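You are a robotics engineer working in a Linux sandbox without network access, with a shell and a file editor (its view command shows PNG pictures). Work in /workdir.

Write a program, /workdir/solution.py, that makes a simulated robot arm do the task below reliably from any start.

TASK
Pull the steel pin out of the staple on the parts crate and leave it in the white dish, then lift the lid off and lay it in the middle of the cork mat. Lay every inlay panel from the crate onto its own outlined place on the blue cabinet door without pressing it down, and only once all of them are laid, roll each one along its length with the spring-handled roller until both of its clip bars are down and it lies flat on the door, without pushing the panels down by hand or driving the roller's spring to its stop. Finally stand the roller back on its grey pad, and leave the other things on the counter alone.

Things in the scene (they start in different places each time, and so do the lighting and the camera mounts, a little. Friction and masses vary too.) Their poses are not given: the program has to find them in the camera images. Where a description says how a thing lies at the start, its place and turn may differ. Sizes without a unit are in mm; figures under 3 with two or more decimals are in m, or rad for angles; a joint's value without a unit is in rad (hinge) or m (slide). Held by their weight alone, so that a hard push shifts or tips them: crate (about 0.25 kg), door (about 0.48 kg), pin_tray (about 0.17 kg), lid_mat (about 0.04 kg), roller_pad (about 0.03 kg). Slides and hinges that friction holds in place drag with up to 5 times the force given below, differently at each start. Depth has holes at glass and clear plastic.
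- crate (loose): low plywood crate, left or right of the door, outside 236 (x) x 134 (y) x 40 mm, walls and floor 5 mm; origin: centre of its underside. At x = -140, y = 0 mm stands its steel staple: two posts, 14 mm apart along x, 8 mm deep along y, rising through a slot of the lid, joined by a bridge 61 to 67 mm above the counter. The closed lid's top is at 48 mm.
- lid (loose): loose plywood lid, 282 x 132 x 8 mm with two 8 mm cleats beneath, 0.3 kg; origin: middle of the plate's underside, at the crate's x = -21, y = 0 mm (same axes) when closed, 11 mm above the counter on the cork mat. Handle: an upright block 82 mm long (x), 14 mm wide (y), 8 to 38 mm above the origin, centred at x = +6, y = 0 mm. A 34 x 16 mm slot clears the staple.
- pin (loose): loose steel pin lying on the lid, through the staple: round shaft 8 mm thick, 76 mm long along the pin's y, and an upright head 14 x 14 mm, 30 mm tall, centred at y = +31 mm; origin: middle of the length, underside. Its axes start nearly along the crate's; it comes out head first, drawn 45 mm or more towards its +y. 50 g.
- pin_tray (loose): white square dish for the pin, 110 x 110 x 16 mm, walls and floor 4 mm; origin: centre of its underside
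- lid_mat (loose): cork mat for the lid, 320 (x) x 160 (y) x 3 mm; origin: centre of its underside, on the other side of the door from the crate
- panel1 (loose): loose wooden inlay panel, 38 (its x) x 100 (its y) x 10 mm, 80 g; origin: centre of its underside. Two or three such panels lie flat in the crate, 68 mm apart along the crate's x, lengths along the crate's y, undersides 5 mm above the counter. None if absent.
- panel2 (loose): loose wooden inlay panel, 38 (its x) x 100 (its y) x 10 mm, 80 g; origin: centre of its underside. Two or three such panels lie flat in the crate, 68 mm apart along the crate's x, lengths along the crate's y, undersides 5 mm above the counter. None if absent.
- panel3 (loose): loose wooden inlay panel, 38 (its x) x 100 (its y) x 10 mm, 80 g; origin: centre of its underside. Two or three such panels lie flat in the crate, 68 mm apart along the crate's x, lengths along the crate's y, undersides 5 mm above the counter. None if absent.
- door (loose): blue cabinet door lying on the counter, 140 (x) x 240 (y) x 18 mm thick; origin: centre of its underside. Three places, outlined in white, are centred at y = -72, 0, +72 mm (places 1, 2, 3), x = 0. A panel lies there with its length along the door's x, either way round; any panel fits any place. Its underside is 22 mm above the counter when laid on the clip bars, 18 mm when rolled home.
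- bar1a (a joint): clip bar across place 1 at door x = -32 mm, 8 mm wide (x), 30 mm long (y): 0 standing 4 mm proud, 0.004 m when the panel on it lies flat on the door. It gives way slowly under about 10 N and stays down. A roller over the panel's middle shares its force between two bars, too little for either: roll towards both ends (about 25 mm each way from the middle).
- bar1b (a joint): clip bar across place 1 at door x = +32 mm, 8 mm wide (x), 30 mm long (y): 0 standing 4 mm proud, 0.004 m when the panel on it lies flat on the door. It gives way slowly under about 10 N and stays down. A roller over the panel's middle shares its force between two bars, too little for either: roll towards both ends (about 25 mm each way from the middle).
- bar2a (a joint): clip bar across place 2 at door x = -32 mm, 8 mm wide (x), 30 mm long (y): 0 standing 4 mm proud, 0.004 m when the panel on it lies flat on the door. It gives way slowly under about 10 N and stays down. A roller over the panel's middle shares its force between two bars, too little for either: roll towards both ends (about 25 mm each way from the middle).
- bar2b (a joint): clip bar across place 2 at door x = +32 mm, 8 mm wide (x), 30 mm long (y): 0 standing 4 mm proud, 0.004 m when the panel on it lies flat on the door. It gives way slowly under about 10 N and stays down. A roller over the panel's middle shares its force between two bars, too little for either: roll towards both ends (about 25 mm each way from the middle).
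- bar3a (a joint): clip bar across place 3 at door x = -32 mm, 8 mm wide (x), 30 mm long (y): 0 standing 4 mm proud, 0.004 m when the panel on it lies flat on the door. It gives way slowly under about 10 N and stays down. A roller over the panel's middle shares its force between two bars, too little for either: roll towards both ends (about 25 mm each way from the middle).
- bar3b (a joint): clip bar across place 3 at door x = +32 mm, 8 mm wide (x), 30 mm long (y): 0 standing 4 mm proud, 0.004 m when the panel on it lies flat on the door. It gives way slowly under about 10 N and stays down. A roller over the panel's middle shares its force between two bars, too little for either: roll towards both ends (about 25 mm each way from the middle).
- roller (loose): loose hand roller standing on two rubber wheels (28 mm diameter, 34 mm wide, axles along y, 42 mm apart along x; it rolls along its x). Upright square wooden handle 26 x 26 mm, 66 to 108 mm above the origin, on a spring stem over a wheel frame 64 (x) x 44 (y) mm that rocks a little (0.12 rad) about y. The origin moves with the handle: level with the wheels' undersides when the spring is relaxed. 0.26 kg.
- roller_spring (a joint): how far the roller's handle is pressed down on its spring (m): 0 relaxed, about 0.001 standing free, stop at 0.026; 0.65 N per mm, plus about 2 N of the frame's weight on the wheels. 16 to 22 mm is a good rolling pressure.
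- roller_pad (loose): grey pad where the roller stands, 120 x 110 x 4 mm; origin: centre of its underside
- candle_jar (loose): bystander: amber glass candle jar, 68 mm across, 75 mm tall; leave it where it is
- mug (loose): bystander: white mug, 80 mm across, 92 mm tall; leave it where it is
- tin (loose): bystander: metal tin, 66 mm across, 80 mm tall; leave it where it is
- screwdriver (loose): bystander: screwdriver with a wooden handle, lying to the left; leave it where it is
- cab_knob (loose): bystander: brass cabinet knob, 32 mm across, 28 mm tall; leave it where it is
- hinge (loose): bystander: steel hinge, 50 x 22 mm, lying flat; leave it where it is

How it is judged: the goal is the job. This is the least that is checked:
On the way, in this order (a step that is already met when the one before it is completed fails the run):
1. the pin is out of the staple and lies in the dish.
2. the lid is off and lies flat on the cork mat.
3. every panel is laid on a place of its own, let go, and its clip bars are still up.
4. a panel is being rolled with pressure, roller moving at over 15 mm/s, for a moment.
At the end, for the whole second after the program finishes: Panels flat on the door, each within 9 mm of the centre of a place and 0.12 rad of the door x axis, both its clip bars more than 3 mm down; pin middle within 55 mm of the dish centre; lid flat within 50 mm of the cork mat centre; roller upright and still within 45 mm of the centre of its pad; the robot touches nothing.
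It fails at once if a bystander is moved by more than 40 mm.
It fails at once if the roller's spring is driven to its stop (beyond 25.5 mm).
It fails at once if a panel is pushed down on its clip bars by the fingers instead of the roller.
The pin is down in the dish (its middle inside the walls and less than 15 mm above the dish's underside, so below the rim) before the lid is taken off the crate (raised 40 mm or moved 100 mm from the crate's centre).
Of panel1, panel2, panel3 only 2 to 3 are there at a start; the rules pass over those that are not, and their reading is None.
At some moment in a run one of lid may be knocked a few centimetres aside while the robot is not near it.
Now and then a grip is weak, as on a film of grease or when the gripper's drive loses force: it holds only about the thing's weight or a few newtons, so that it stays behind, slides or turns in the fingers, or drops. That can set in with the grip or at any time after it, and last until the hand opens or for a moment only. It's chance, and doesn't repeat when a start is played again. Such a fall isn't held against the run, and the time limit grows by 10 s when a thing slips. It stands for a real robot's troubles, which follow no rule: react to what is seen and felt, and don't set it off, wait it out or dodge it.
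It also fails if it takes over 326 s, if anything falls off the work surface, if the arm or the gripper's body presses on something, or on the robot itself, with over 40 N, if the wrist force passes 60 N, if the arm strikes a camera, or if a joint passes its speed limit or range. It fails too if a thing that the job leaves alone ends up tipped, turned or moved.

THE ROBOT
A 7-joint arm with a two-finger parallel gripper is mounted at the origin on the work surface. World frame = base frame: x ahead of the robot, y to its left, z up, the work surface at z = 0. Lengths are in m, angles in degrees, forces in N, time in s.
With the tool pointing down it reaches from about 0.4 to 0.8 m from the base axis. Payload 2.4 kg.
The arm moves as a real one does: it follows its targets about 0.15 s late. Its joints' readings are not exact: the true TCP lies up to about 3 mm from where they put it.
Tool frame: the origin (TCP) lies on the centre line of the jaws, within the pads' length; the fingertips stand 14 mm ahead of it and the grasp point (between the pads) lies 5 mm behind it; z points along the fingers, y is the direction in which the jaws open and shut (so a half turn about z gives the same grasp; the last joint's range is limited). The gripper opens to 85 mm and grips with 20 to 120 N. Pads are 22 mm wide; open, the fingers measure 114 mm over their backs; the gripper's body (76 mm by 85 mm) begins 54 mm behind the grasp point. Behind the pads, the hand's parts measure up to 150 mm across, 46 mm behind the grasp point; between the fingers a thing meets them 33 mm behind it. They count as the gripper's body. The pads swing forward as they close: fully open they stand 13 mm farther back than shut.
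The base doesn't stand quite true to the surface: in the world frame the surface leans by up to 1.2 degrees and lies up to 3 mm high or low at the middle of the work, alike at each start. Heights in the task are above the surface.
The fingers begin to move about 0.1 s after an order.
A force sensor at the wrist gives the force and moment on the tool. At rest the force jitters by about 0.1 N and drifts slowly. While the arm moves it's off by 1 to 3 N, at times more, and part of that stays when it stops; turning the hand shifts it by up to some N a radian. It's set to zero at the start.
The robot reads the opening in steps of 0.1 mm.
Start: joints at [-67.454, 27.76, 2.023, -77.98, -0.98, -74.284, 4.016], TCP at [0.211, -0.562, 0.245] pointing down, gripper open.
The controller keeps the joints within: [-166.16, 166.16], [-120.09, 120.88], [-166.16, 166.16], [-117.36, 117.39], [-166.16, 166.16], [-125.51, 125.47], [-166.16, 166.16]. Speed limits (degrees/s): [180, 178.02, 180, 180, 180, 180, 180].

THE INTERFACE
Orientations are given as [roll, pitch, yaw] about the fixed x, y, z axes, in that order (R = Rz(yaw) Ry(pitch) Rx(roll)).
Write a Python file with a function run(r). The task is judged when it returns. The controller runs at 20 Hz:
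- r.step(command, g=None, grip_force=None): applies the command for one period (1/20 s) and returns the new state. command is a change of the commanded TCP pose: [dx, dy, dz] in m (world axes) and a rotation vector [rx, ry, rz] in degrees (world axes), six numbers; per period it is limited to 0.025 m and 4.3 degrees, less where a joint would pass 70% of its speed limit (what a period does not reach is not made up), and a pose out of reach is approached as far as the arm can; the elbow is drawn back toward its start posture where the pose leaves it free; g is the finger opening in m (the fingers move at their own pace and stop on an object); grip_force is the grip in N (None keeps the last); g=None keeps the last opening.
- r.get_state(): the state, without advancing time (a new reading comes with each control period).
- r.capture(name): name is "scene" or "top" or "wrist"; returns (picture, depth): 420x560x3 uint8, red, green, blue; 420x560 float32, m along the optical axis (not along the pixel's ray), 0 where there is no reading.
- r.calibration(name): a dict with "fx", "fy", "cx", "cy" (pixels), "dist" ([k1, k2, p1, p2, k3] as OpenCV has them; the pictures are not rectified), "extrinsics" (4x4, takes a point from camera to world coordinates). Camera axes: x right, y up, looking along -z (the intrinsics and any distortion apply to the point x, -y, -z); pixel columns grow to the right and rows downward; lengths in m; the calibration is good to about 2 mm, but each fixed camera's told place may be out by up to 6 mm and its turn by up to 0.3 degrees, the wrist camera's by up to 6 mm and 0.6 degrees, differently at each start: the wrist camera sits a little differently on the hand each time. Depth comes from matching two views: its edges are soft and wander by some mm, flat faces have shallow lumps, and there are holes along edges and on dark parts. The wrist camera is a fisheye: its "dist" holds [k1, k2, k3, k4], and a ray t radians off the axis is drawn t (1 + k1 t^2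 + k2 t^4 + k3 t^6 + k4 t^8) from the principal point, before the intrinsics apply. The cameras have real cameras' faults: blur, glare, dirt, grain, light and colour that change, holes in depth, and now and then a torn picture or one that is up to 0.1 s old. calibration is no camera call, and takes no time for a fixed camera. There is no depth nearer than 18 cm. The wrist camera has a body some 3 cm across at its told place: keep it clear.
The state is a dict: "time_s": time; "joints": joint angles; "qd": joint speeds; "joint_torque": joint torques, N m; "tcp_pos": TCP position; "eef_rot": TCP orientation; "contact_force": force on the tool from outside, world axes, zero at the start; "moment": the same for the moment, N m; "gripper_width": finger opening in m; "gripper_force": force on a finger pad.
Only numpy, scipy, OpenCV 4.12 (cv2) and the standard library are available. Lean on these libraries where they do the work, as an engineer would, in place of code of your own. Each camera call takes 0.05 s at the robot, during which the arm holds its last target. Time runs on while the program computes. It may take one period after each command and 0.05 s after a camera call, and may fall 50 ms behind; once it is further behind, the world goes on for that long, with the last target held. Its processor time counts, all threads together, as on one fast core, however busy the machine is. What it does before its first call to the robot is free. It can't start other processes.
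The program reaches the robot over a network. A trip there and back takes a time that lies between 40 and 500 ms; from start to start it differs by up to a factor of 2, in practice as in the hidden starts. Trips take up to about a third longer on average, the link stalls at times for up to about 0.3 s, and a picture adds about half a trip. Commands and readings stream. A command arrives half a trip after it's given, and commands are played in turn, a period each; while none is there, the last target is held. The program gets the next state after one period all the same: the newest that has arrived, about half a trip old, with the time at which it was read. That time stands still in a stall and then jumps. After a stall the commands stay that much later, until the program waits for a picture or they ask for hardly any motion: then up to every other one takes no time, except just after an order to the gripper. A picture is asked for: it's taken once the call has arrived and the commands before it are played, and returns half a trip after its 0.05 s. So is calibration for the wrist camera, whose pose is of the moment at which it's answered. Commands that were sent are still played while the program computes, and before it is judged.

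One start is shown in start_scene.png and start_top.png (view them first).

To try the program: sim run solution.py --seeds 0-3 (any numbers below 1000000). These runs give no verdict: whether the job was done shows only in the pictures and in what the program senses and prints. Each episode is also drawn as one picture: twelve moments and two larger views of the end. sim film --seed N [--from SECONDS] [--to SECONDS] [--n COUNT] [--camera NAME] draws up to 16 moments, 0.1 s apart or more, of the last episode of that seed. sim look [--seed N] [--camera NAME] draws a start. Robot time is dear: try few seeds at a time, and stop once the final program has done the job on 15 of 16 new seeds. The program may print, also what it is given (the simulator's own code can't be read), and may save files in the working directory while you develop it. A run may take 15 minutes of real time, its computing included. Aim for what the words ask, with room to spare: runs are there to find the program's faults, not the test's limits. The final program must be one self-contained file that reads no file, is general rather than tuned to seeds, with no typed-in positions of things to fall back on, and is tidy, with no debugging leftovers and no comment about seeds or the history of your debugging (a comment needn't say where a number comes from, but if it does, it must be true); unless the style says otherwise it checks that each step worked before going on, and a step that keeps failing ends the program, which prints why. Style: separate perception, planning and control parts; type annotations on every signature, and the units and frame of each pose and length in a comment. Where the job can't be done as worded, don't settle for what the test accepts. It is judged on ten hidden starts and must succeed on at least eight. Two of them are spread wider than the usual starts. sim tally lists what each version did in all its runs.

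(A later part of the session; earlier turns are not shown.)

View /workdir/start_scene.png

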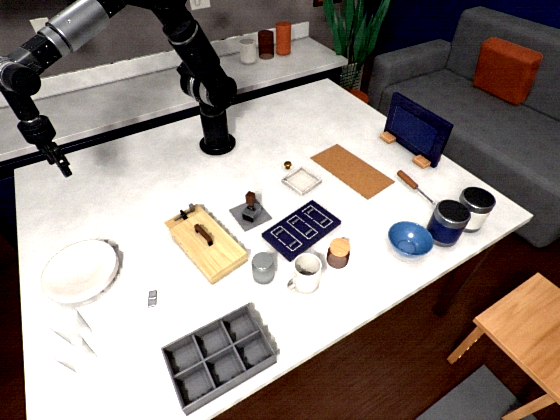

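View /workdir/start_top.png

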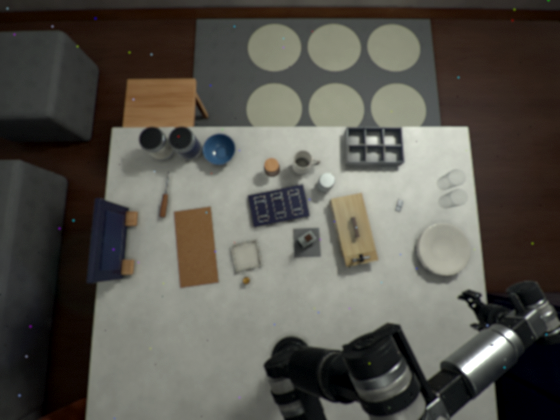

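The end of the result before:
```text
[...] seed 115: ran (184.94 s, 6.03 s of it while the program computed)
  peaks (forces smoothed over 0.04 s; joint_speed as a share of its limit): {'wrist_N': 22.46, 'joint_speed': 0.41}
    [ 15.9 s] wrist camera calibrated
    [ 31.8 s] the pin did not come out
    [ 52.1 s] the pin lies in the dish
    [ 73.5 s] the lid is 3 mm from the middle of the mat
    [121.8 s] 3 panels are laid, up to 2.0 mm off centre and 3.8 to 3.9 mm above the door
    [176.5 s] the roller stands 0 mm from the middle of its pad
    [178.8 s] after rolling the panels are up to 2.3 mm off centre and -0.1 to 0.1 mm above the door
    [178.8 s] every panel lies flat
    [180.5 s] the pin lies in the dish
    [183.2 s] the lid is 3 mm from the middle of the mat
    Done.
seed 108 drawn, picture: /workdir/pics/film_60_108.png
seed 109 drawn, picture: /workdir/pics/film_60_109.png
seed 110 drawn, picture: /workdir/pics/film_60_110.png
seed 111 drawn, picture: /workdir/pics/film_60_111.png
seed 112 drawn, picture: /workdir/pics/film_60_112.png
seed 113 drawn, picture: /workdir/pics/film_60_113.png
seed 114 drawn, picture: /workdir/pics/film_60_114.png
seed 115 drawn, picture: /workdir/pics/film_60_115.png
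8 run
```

```bash
cd /workdir; python3 mont.py 108 109 110 111 112 113 114 115; sim film --seed 107 --from 27 --to 34.5 --n 12 --camera wrist; sim film --seed 100 --from 49 --to 55 --n 8 --camera scene; sim film --seed 105 --from 120 --to 124 --n 8 --camera wrist; sim film --seed 115 --from 28 --to 33 --n 8 --camera wrist; sim tally solution.py; md5sum solution.py
```

View /workdir/a.png

View /workdir/b.png

```text
picture: /workdir/pics/part_2_107.png
picture: /workdir/pics/part_3_100.png
picture: /workdir/pics/part_4_105.png
picture: /workdir/pics/part_5_115.png
version 1, probe.py: 1 runs, on seeds 0; peak wrist force 1 N, highest fall 0 mm, largest shift of a thing to be left alone 0 mm
version 2, grab.py: 24 runs, on seeds 0-23; peak wrist force 0 N, highest fall 0 mm, largest shift of a thing to be left alone 0 mm
version 3, dev.py: 1 runs, on seeds 1; peak wrist force 8 N, highest fall 0 mm, largest shift of a thing to be left alone 0 mm
version 4, dev.py: 1 runs, on seeds 0; peak wrist force 32 N, highest fall 0 mm, largest shift of a thing to be left alone 0 mm
version 5, dev.py: 4 runs, on seeds 1-4; peak wrist force 18 N, highest fall 0 mm, largest shift of a thing to be left alone 9 mm
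version 6, dev.py: 1 runs, on seeds 0; peak wrist force 1 N, highest fall 0 mm, largest shift of a thing to be left alone 0 mm
version 7, injA.py: 4 runs, on seeds 5-8; peak wrist force 18 N, highest fall 98 mm, largest shift of a thing to be left alone 7 mm
version 8, inj.py: 4 runs, on seeds 9-12; peak wrist force 23 N, highest fall 110 mm, largest shift of a thing to be left alone 11 mm
version 9, inj.py: 4 runs, on seeds 13-16; peak wrist force 41 N, highest fall 97 mm, largest shift of a thing to be left alone 17 mm
version 10, solution.py as it stands: 16 runs, on seeds 100-115; peak wrist force 28 N, highest fall 11 mm, largest shift of a thing to be left alone 24 mm
3e88218b87dddb8ff770f3e6c12712d1  solution.py
```

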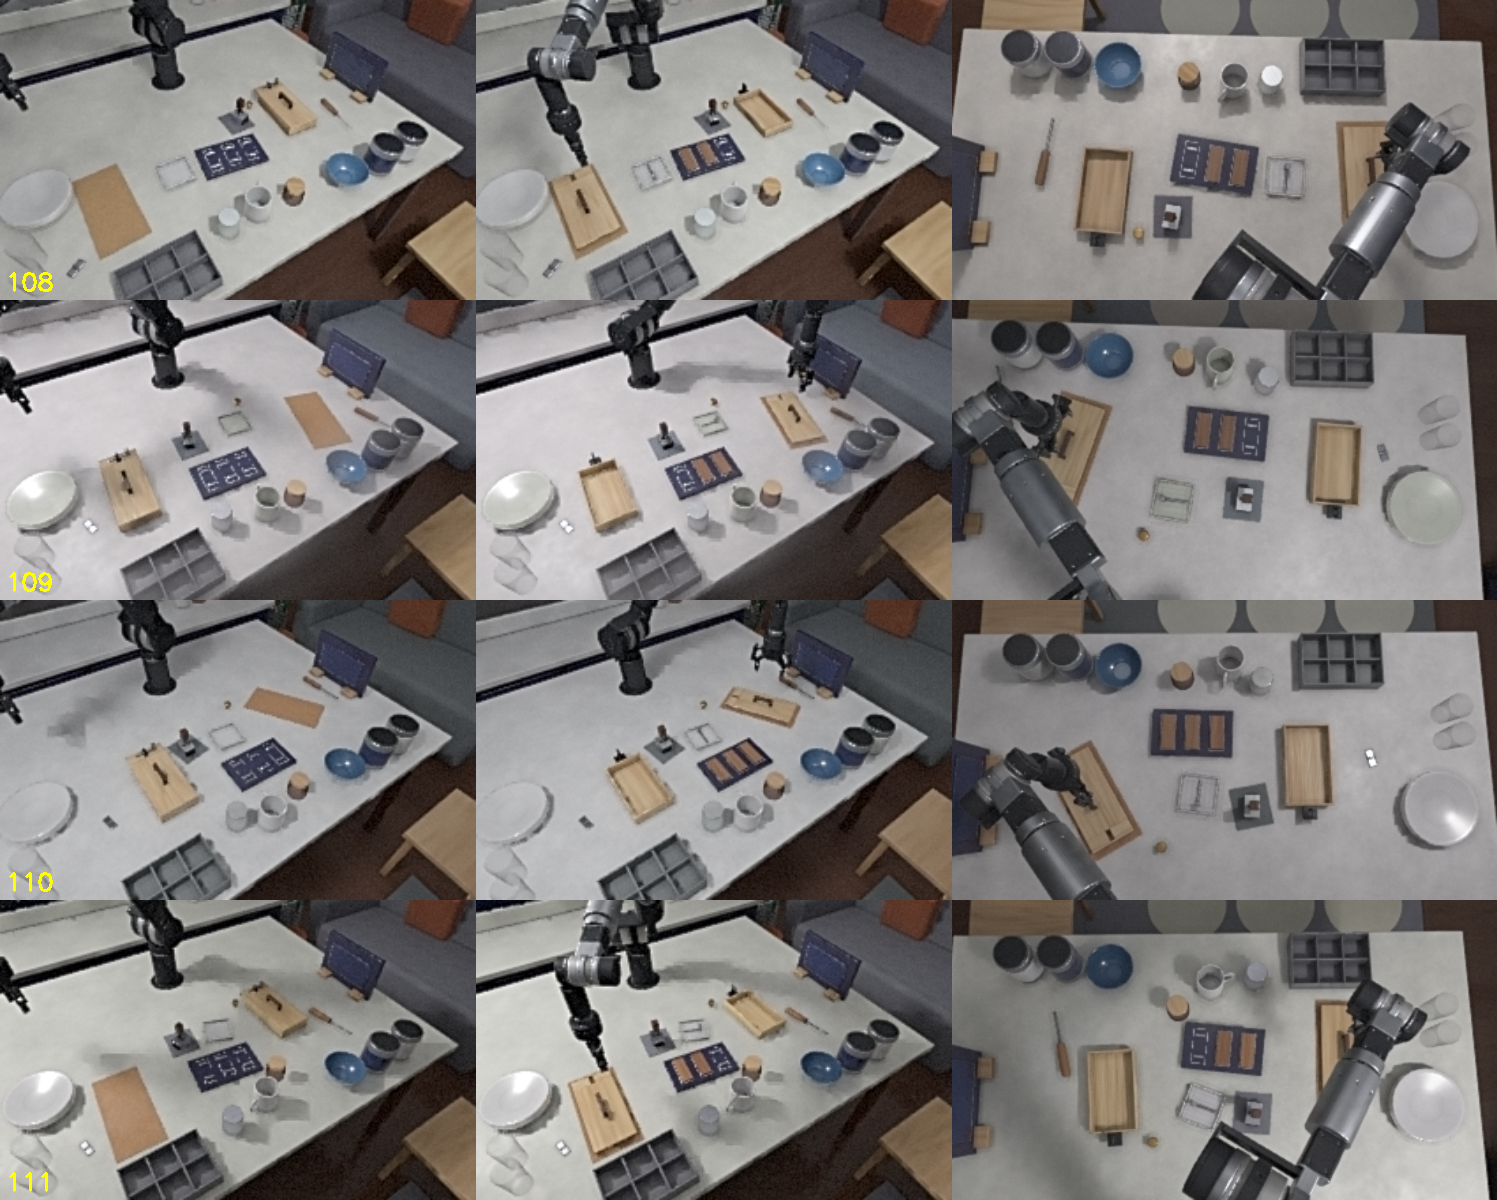

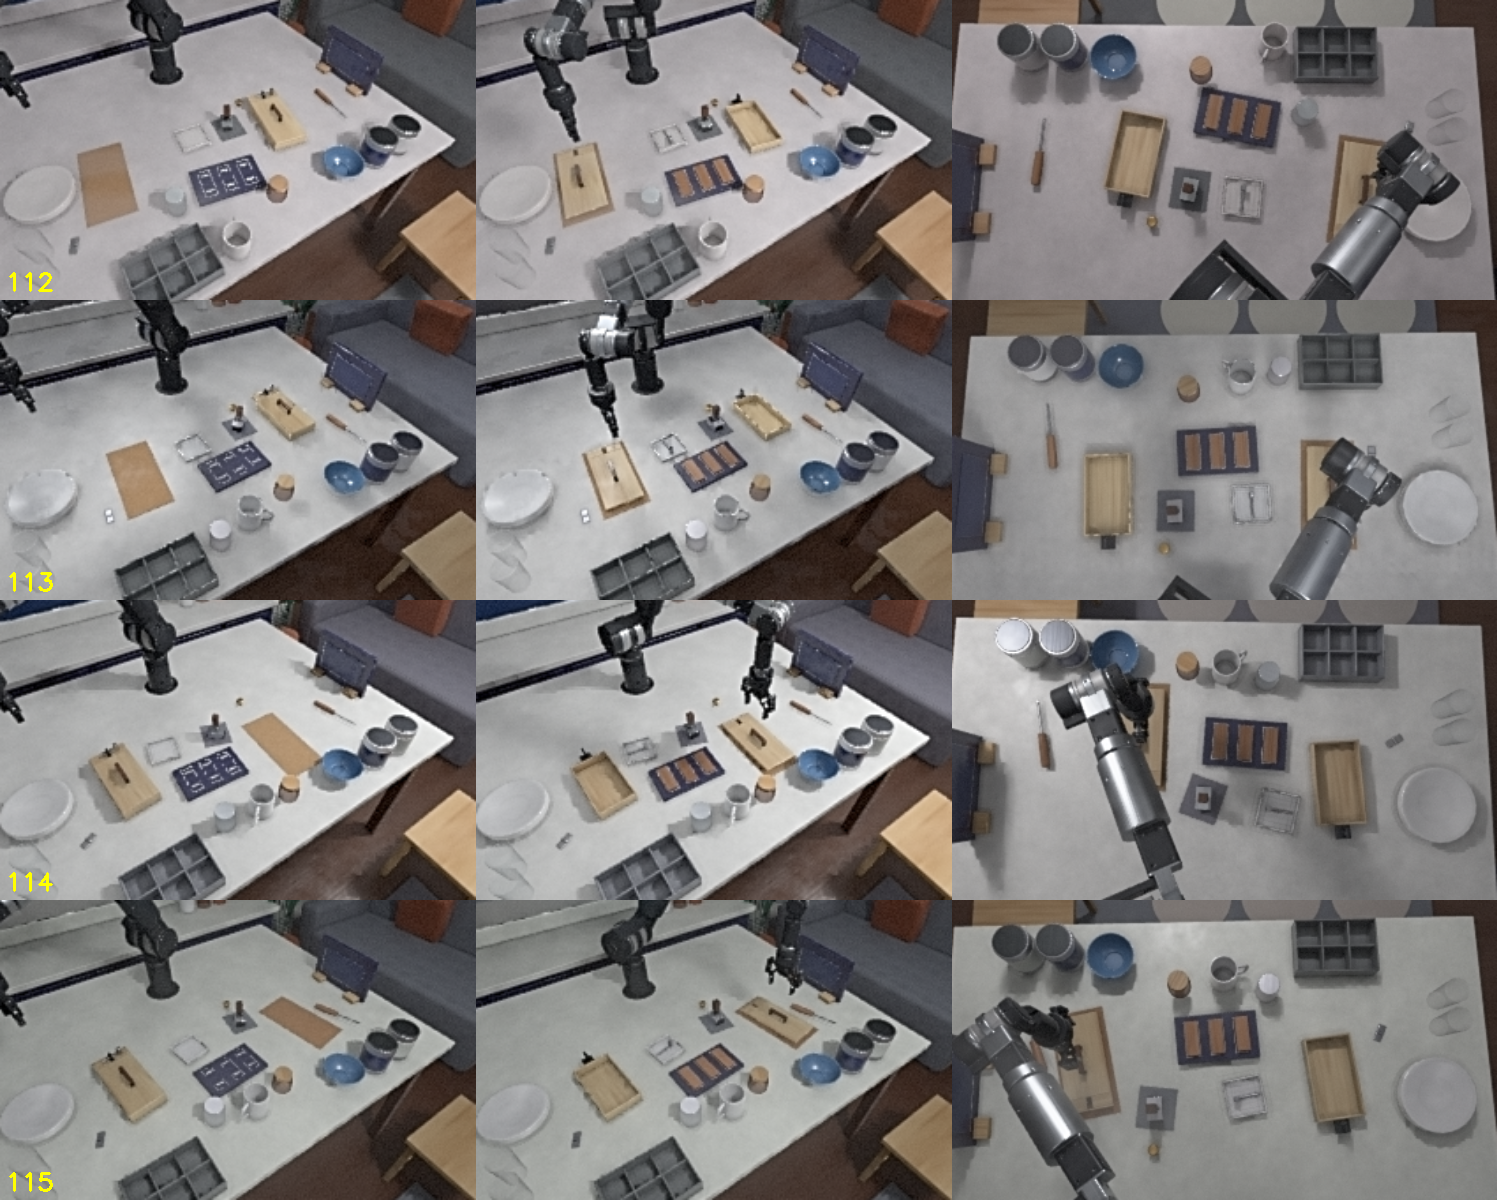

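```bash
cd /workdir; for s in $(seq 100 115); do p=$(sim film --seed $s --from 0 --to 400 --n 2 --camera top | awk '{print $2}'); cp $p data/ends_$s.png; done; python3 - <<'E'
import cv2,numpy as np
t=[]
for s in range(100,116):
    im=cv2.imread(f'/workdir/data/ends_{s}.png')
    if s==100:print(im.shape)
E
```

View /workdir/pics/part_2_107.png

View /workdir/pics/part_5_115.png

View /workdir/data/ends_107.png

```text
(450, 1200, 3)
```

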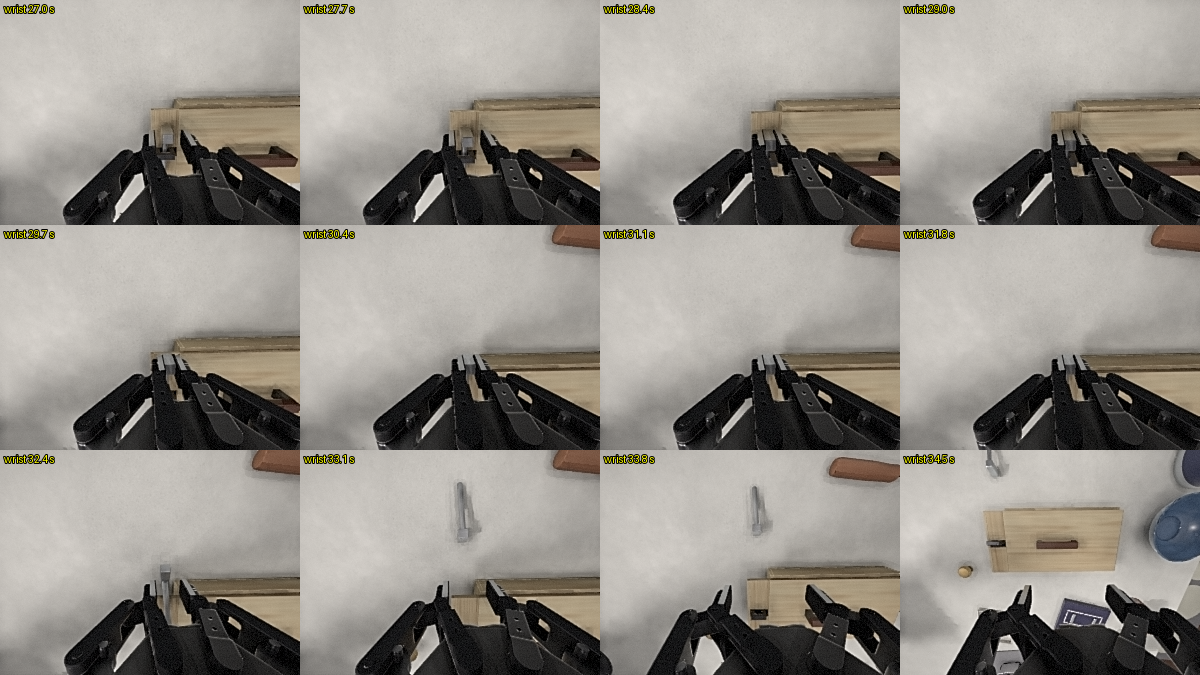

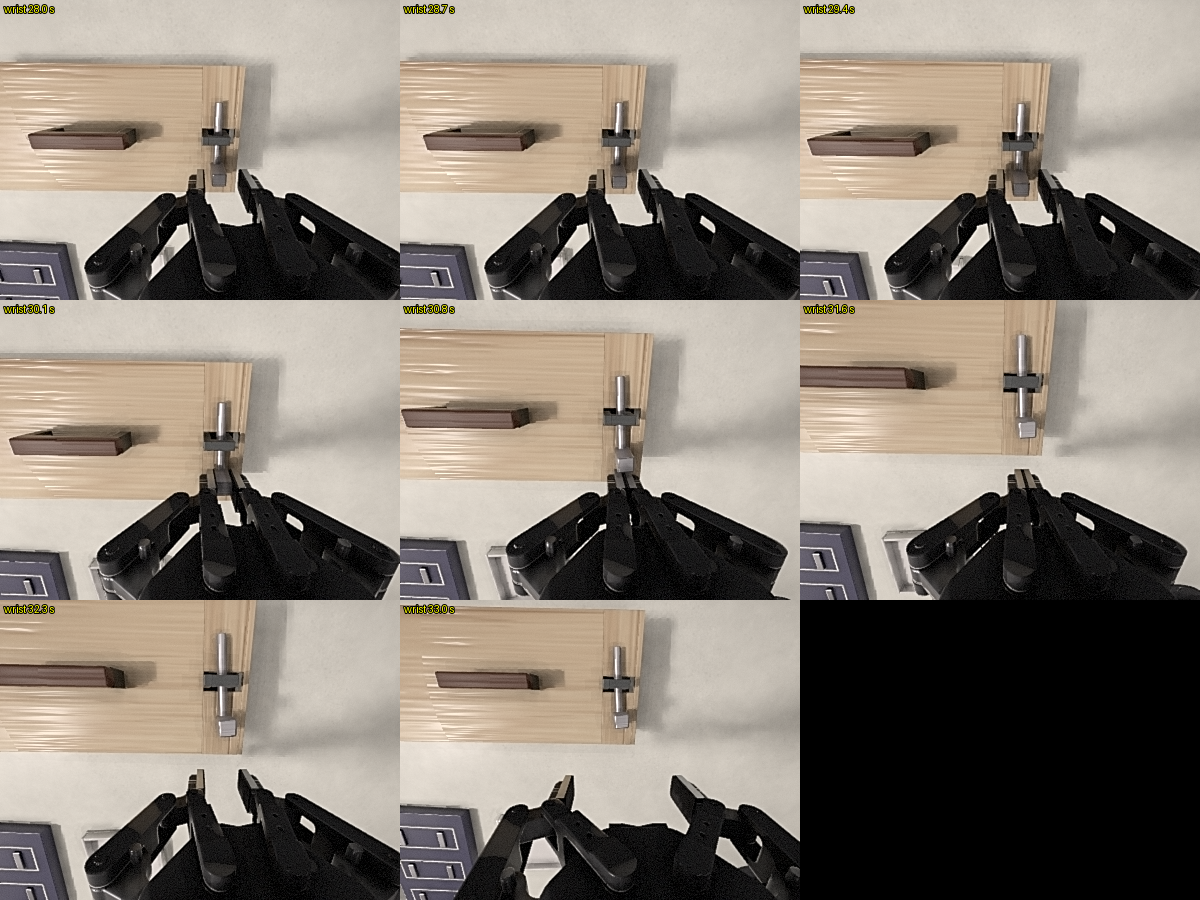

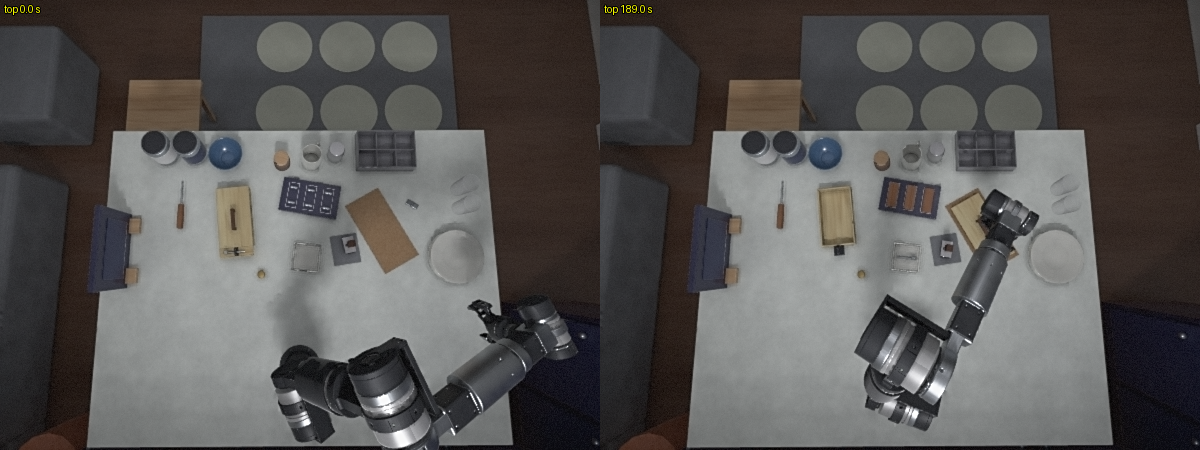

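```bash
cd /workdir; python3 - <<'E'
import cv2,numpy as np
t=[]
for s in range(100,116):
    im=cv2.imread(f'data/ends_{s}.png');a=im[120:320,130:500];b=im[120:320,730:1100]
    g=lambda x:cv2.cvtColor(x,cv2.COLOR_BGR2GRAY)
    o=cv2.resize(np.dstack([g(b),g(b),g(a)]),None,fx=1.9,fy=1.9,interpolation=cv2.INTER_CUBIC);cv2.putText(o,str(s),(5,370),0,.8,(0,255,255),2);t.append(o)
cv2.imwrite('a.png',np.vstack([np.hstack(t[i:i+2]) for i in range(0,8,2)]));cv2.imwrite('b.png',np.vstack([np.hstack(t[i:i+2]) for i in range(8,16,2)]))
E
```

View /workdir/a.png

View /workdir/b.png

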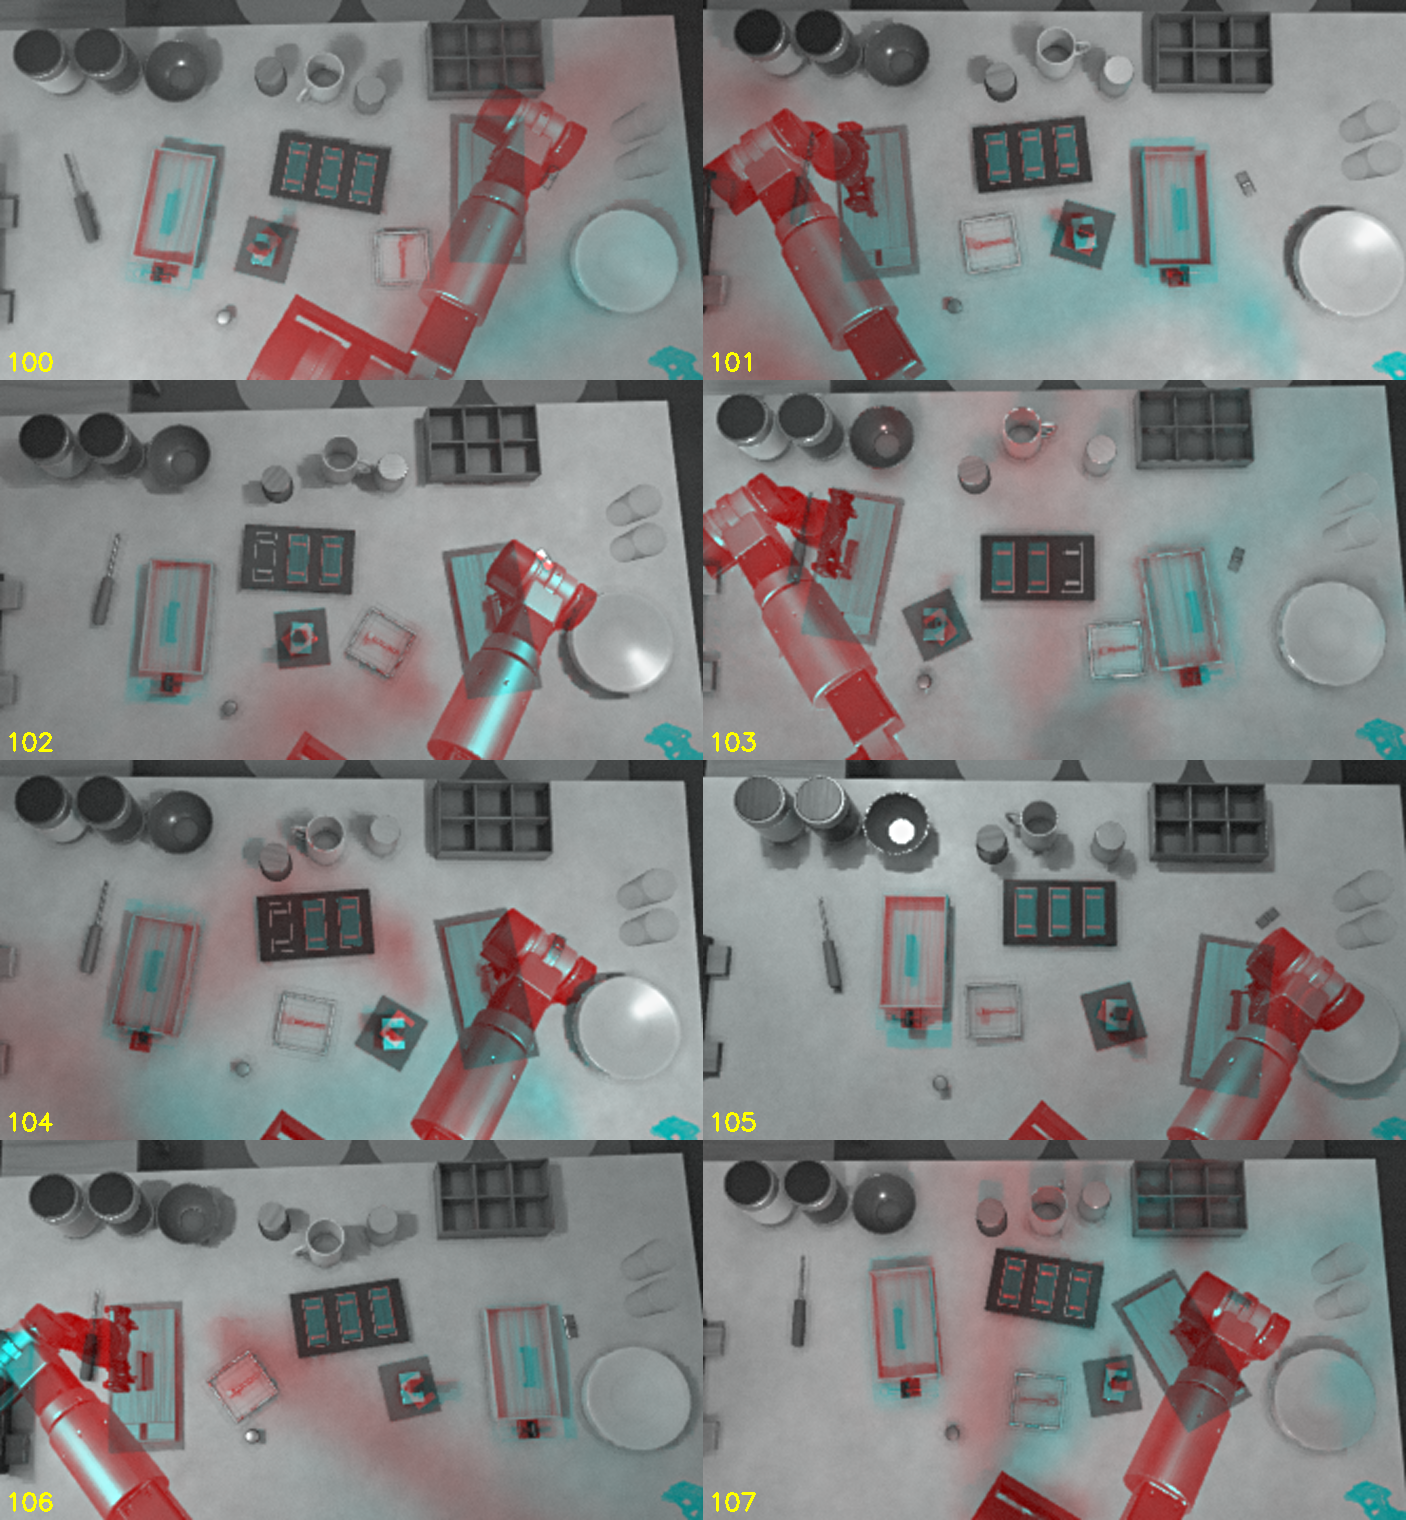

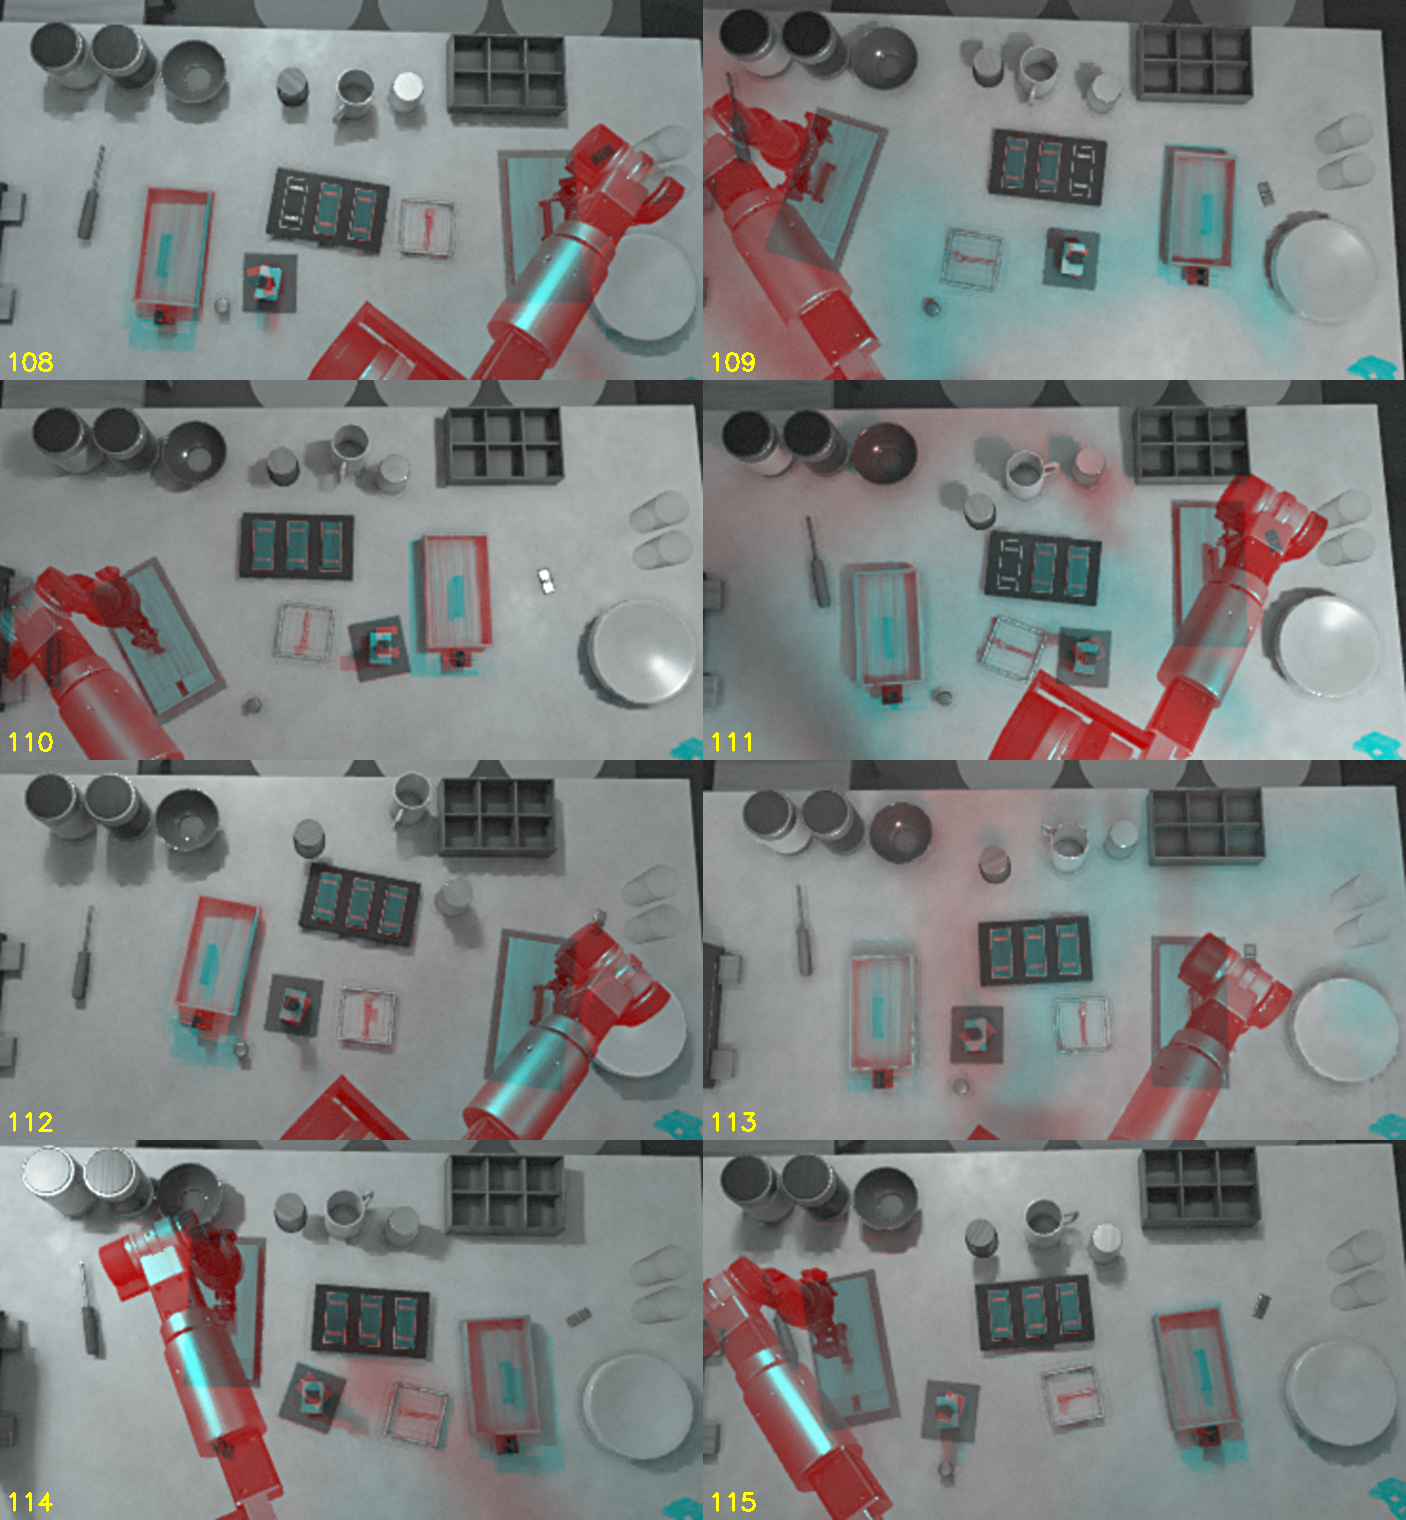

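```bash
cd /workdir; for s in 104 112 103; do p=$(sim film --seed $s --from 0 --to 60 --n 16 --camera scene | awk '{print $2}'); cp $p data/c_$s.png; done; python3 - <<'E'
import cv2,numpy as np
rows=[]
for s,(x0,y0) in((104,(140,45)),(112,(130,50))):
    im=cv2.imread(f'data/c_{s}.png');T=[im[r*225:(r+1)*225,c*300:(c+1)*300] for r in range(4) for c in range(4)]
    g=lambda x:cv2.cvtColor(x,cv2.COLOR_BGR2GRAY)
    o=[cv2.resize(np.dstack([g(t),g(t),g(T[0])])[20:140,110:250],None,fx=2,fy=2,interpolation=cv2.INTER_CUBIC) for t in T]
    for i,t in enumerate(o):cv2.putText(t,f'{s} {4*i}s',(5,230),0,.6,(0,255,255),2)
    rows+=[np.hstack(o[:8]),np.hstack(o[8:])]
cv2.imwrite('a.png',np.vstack(rows))
E
```

View /workdir/a.png

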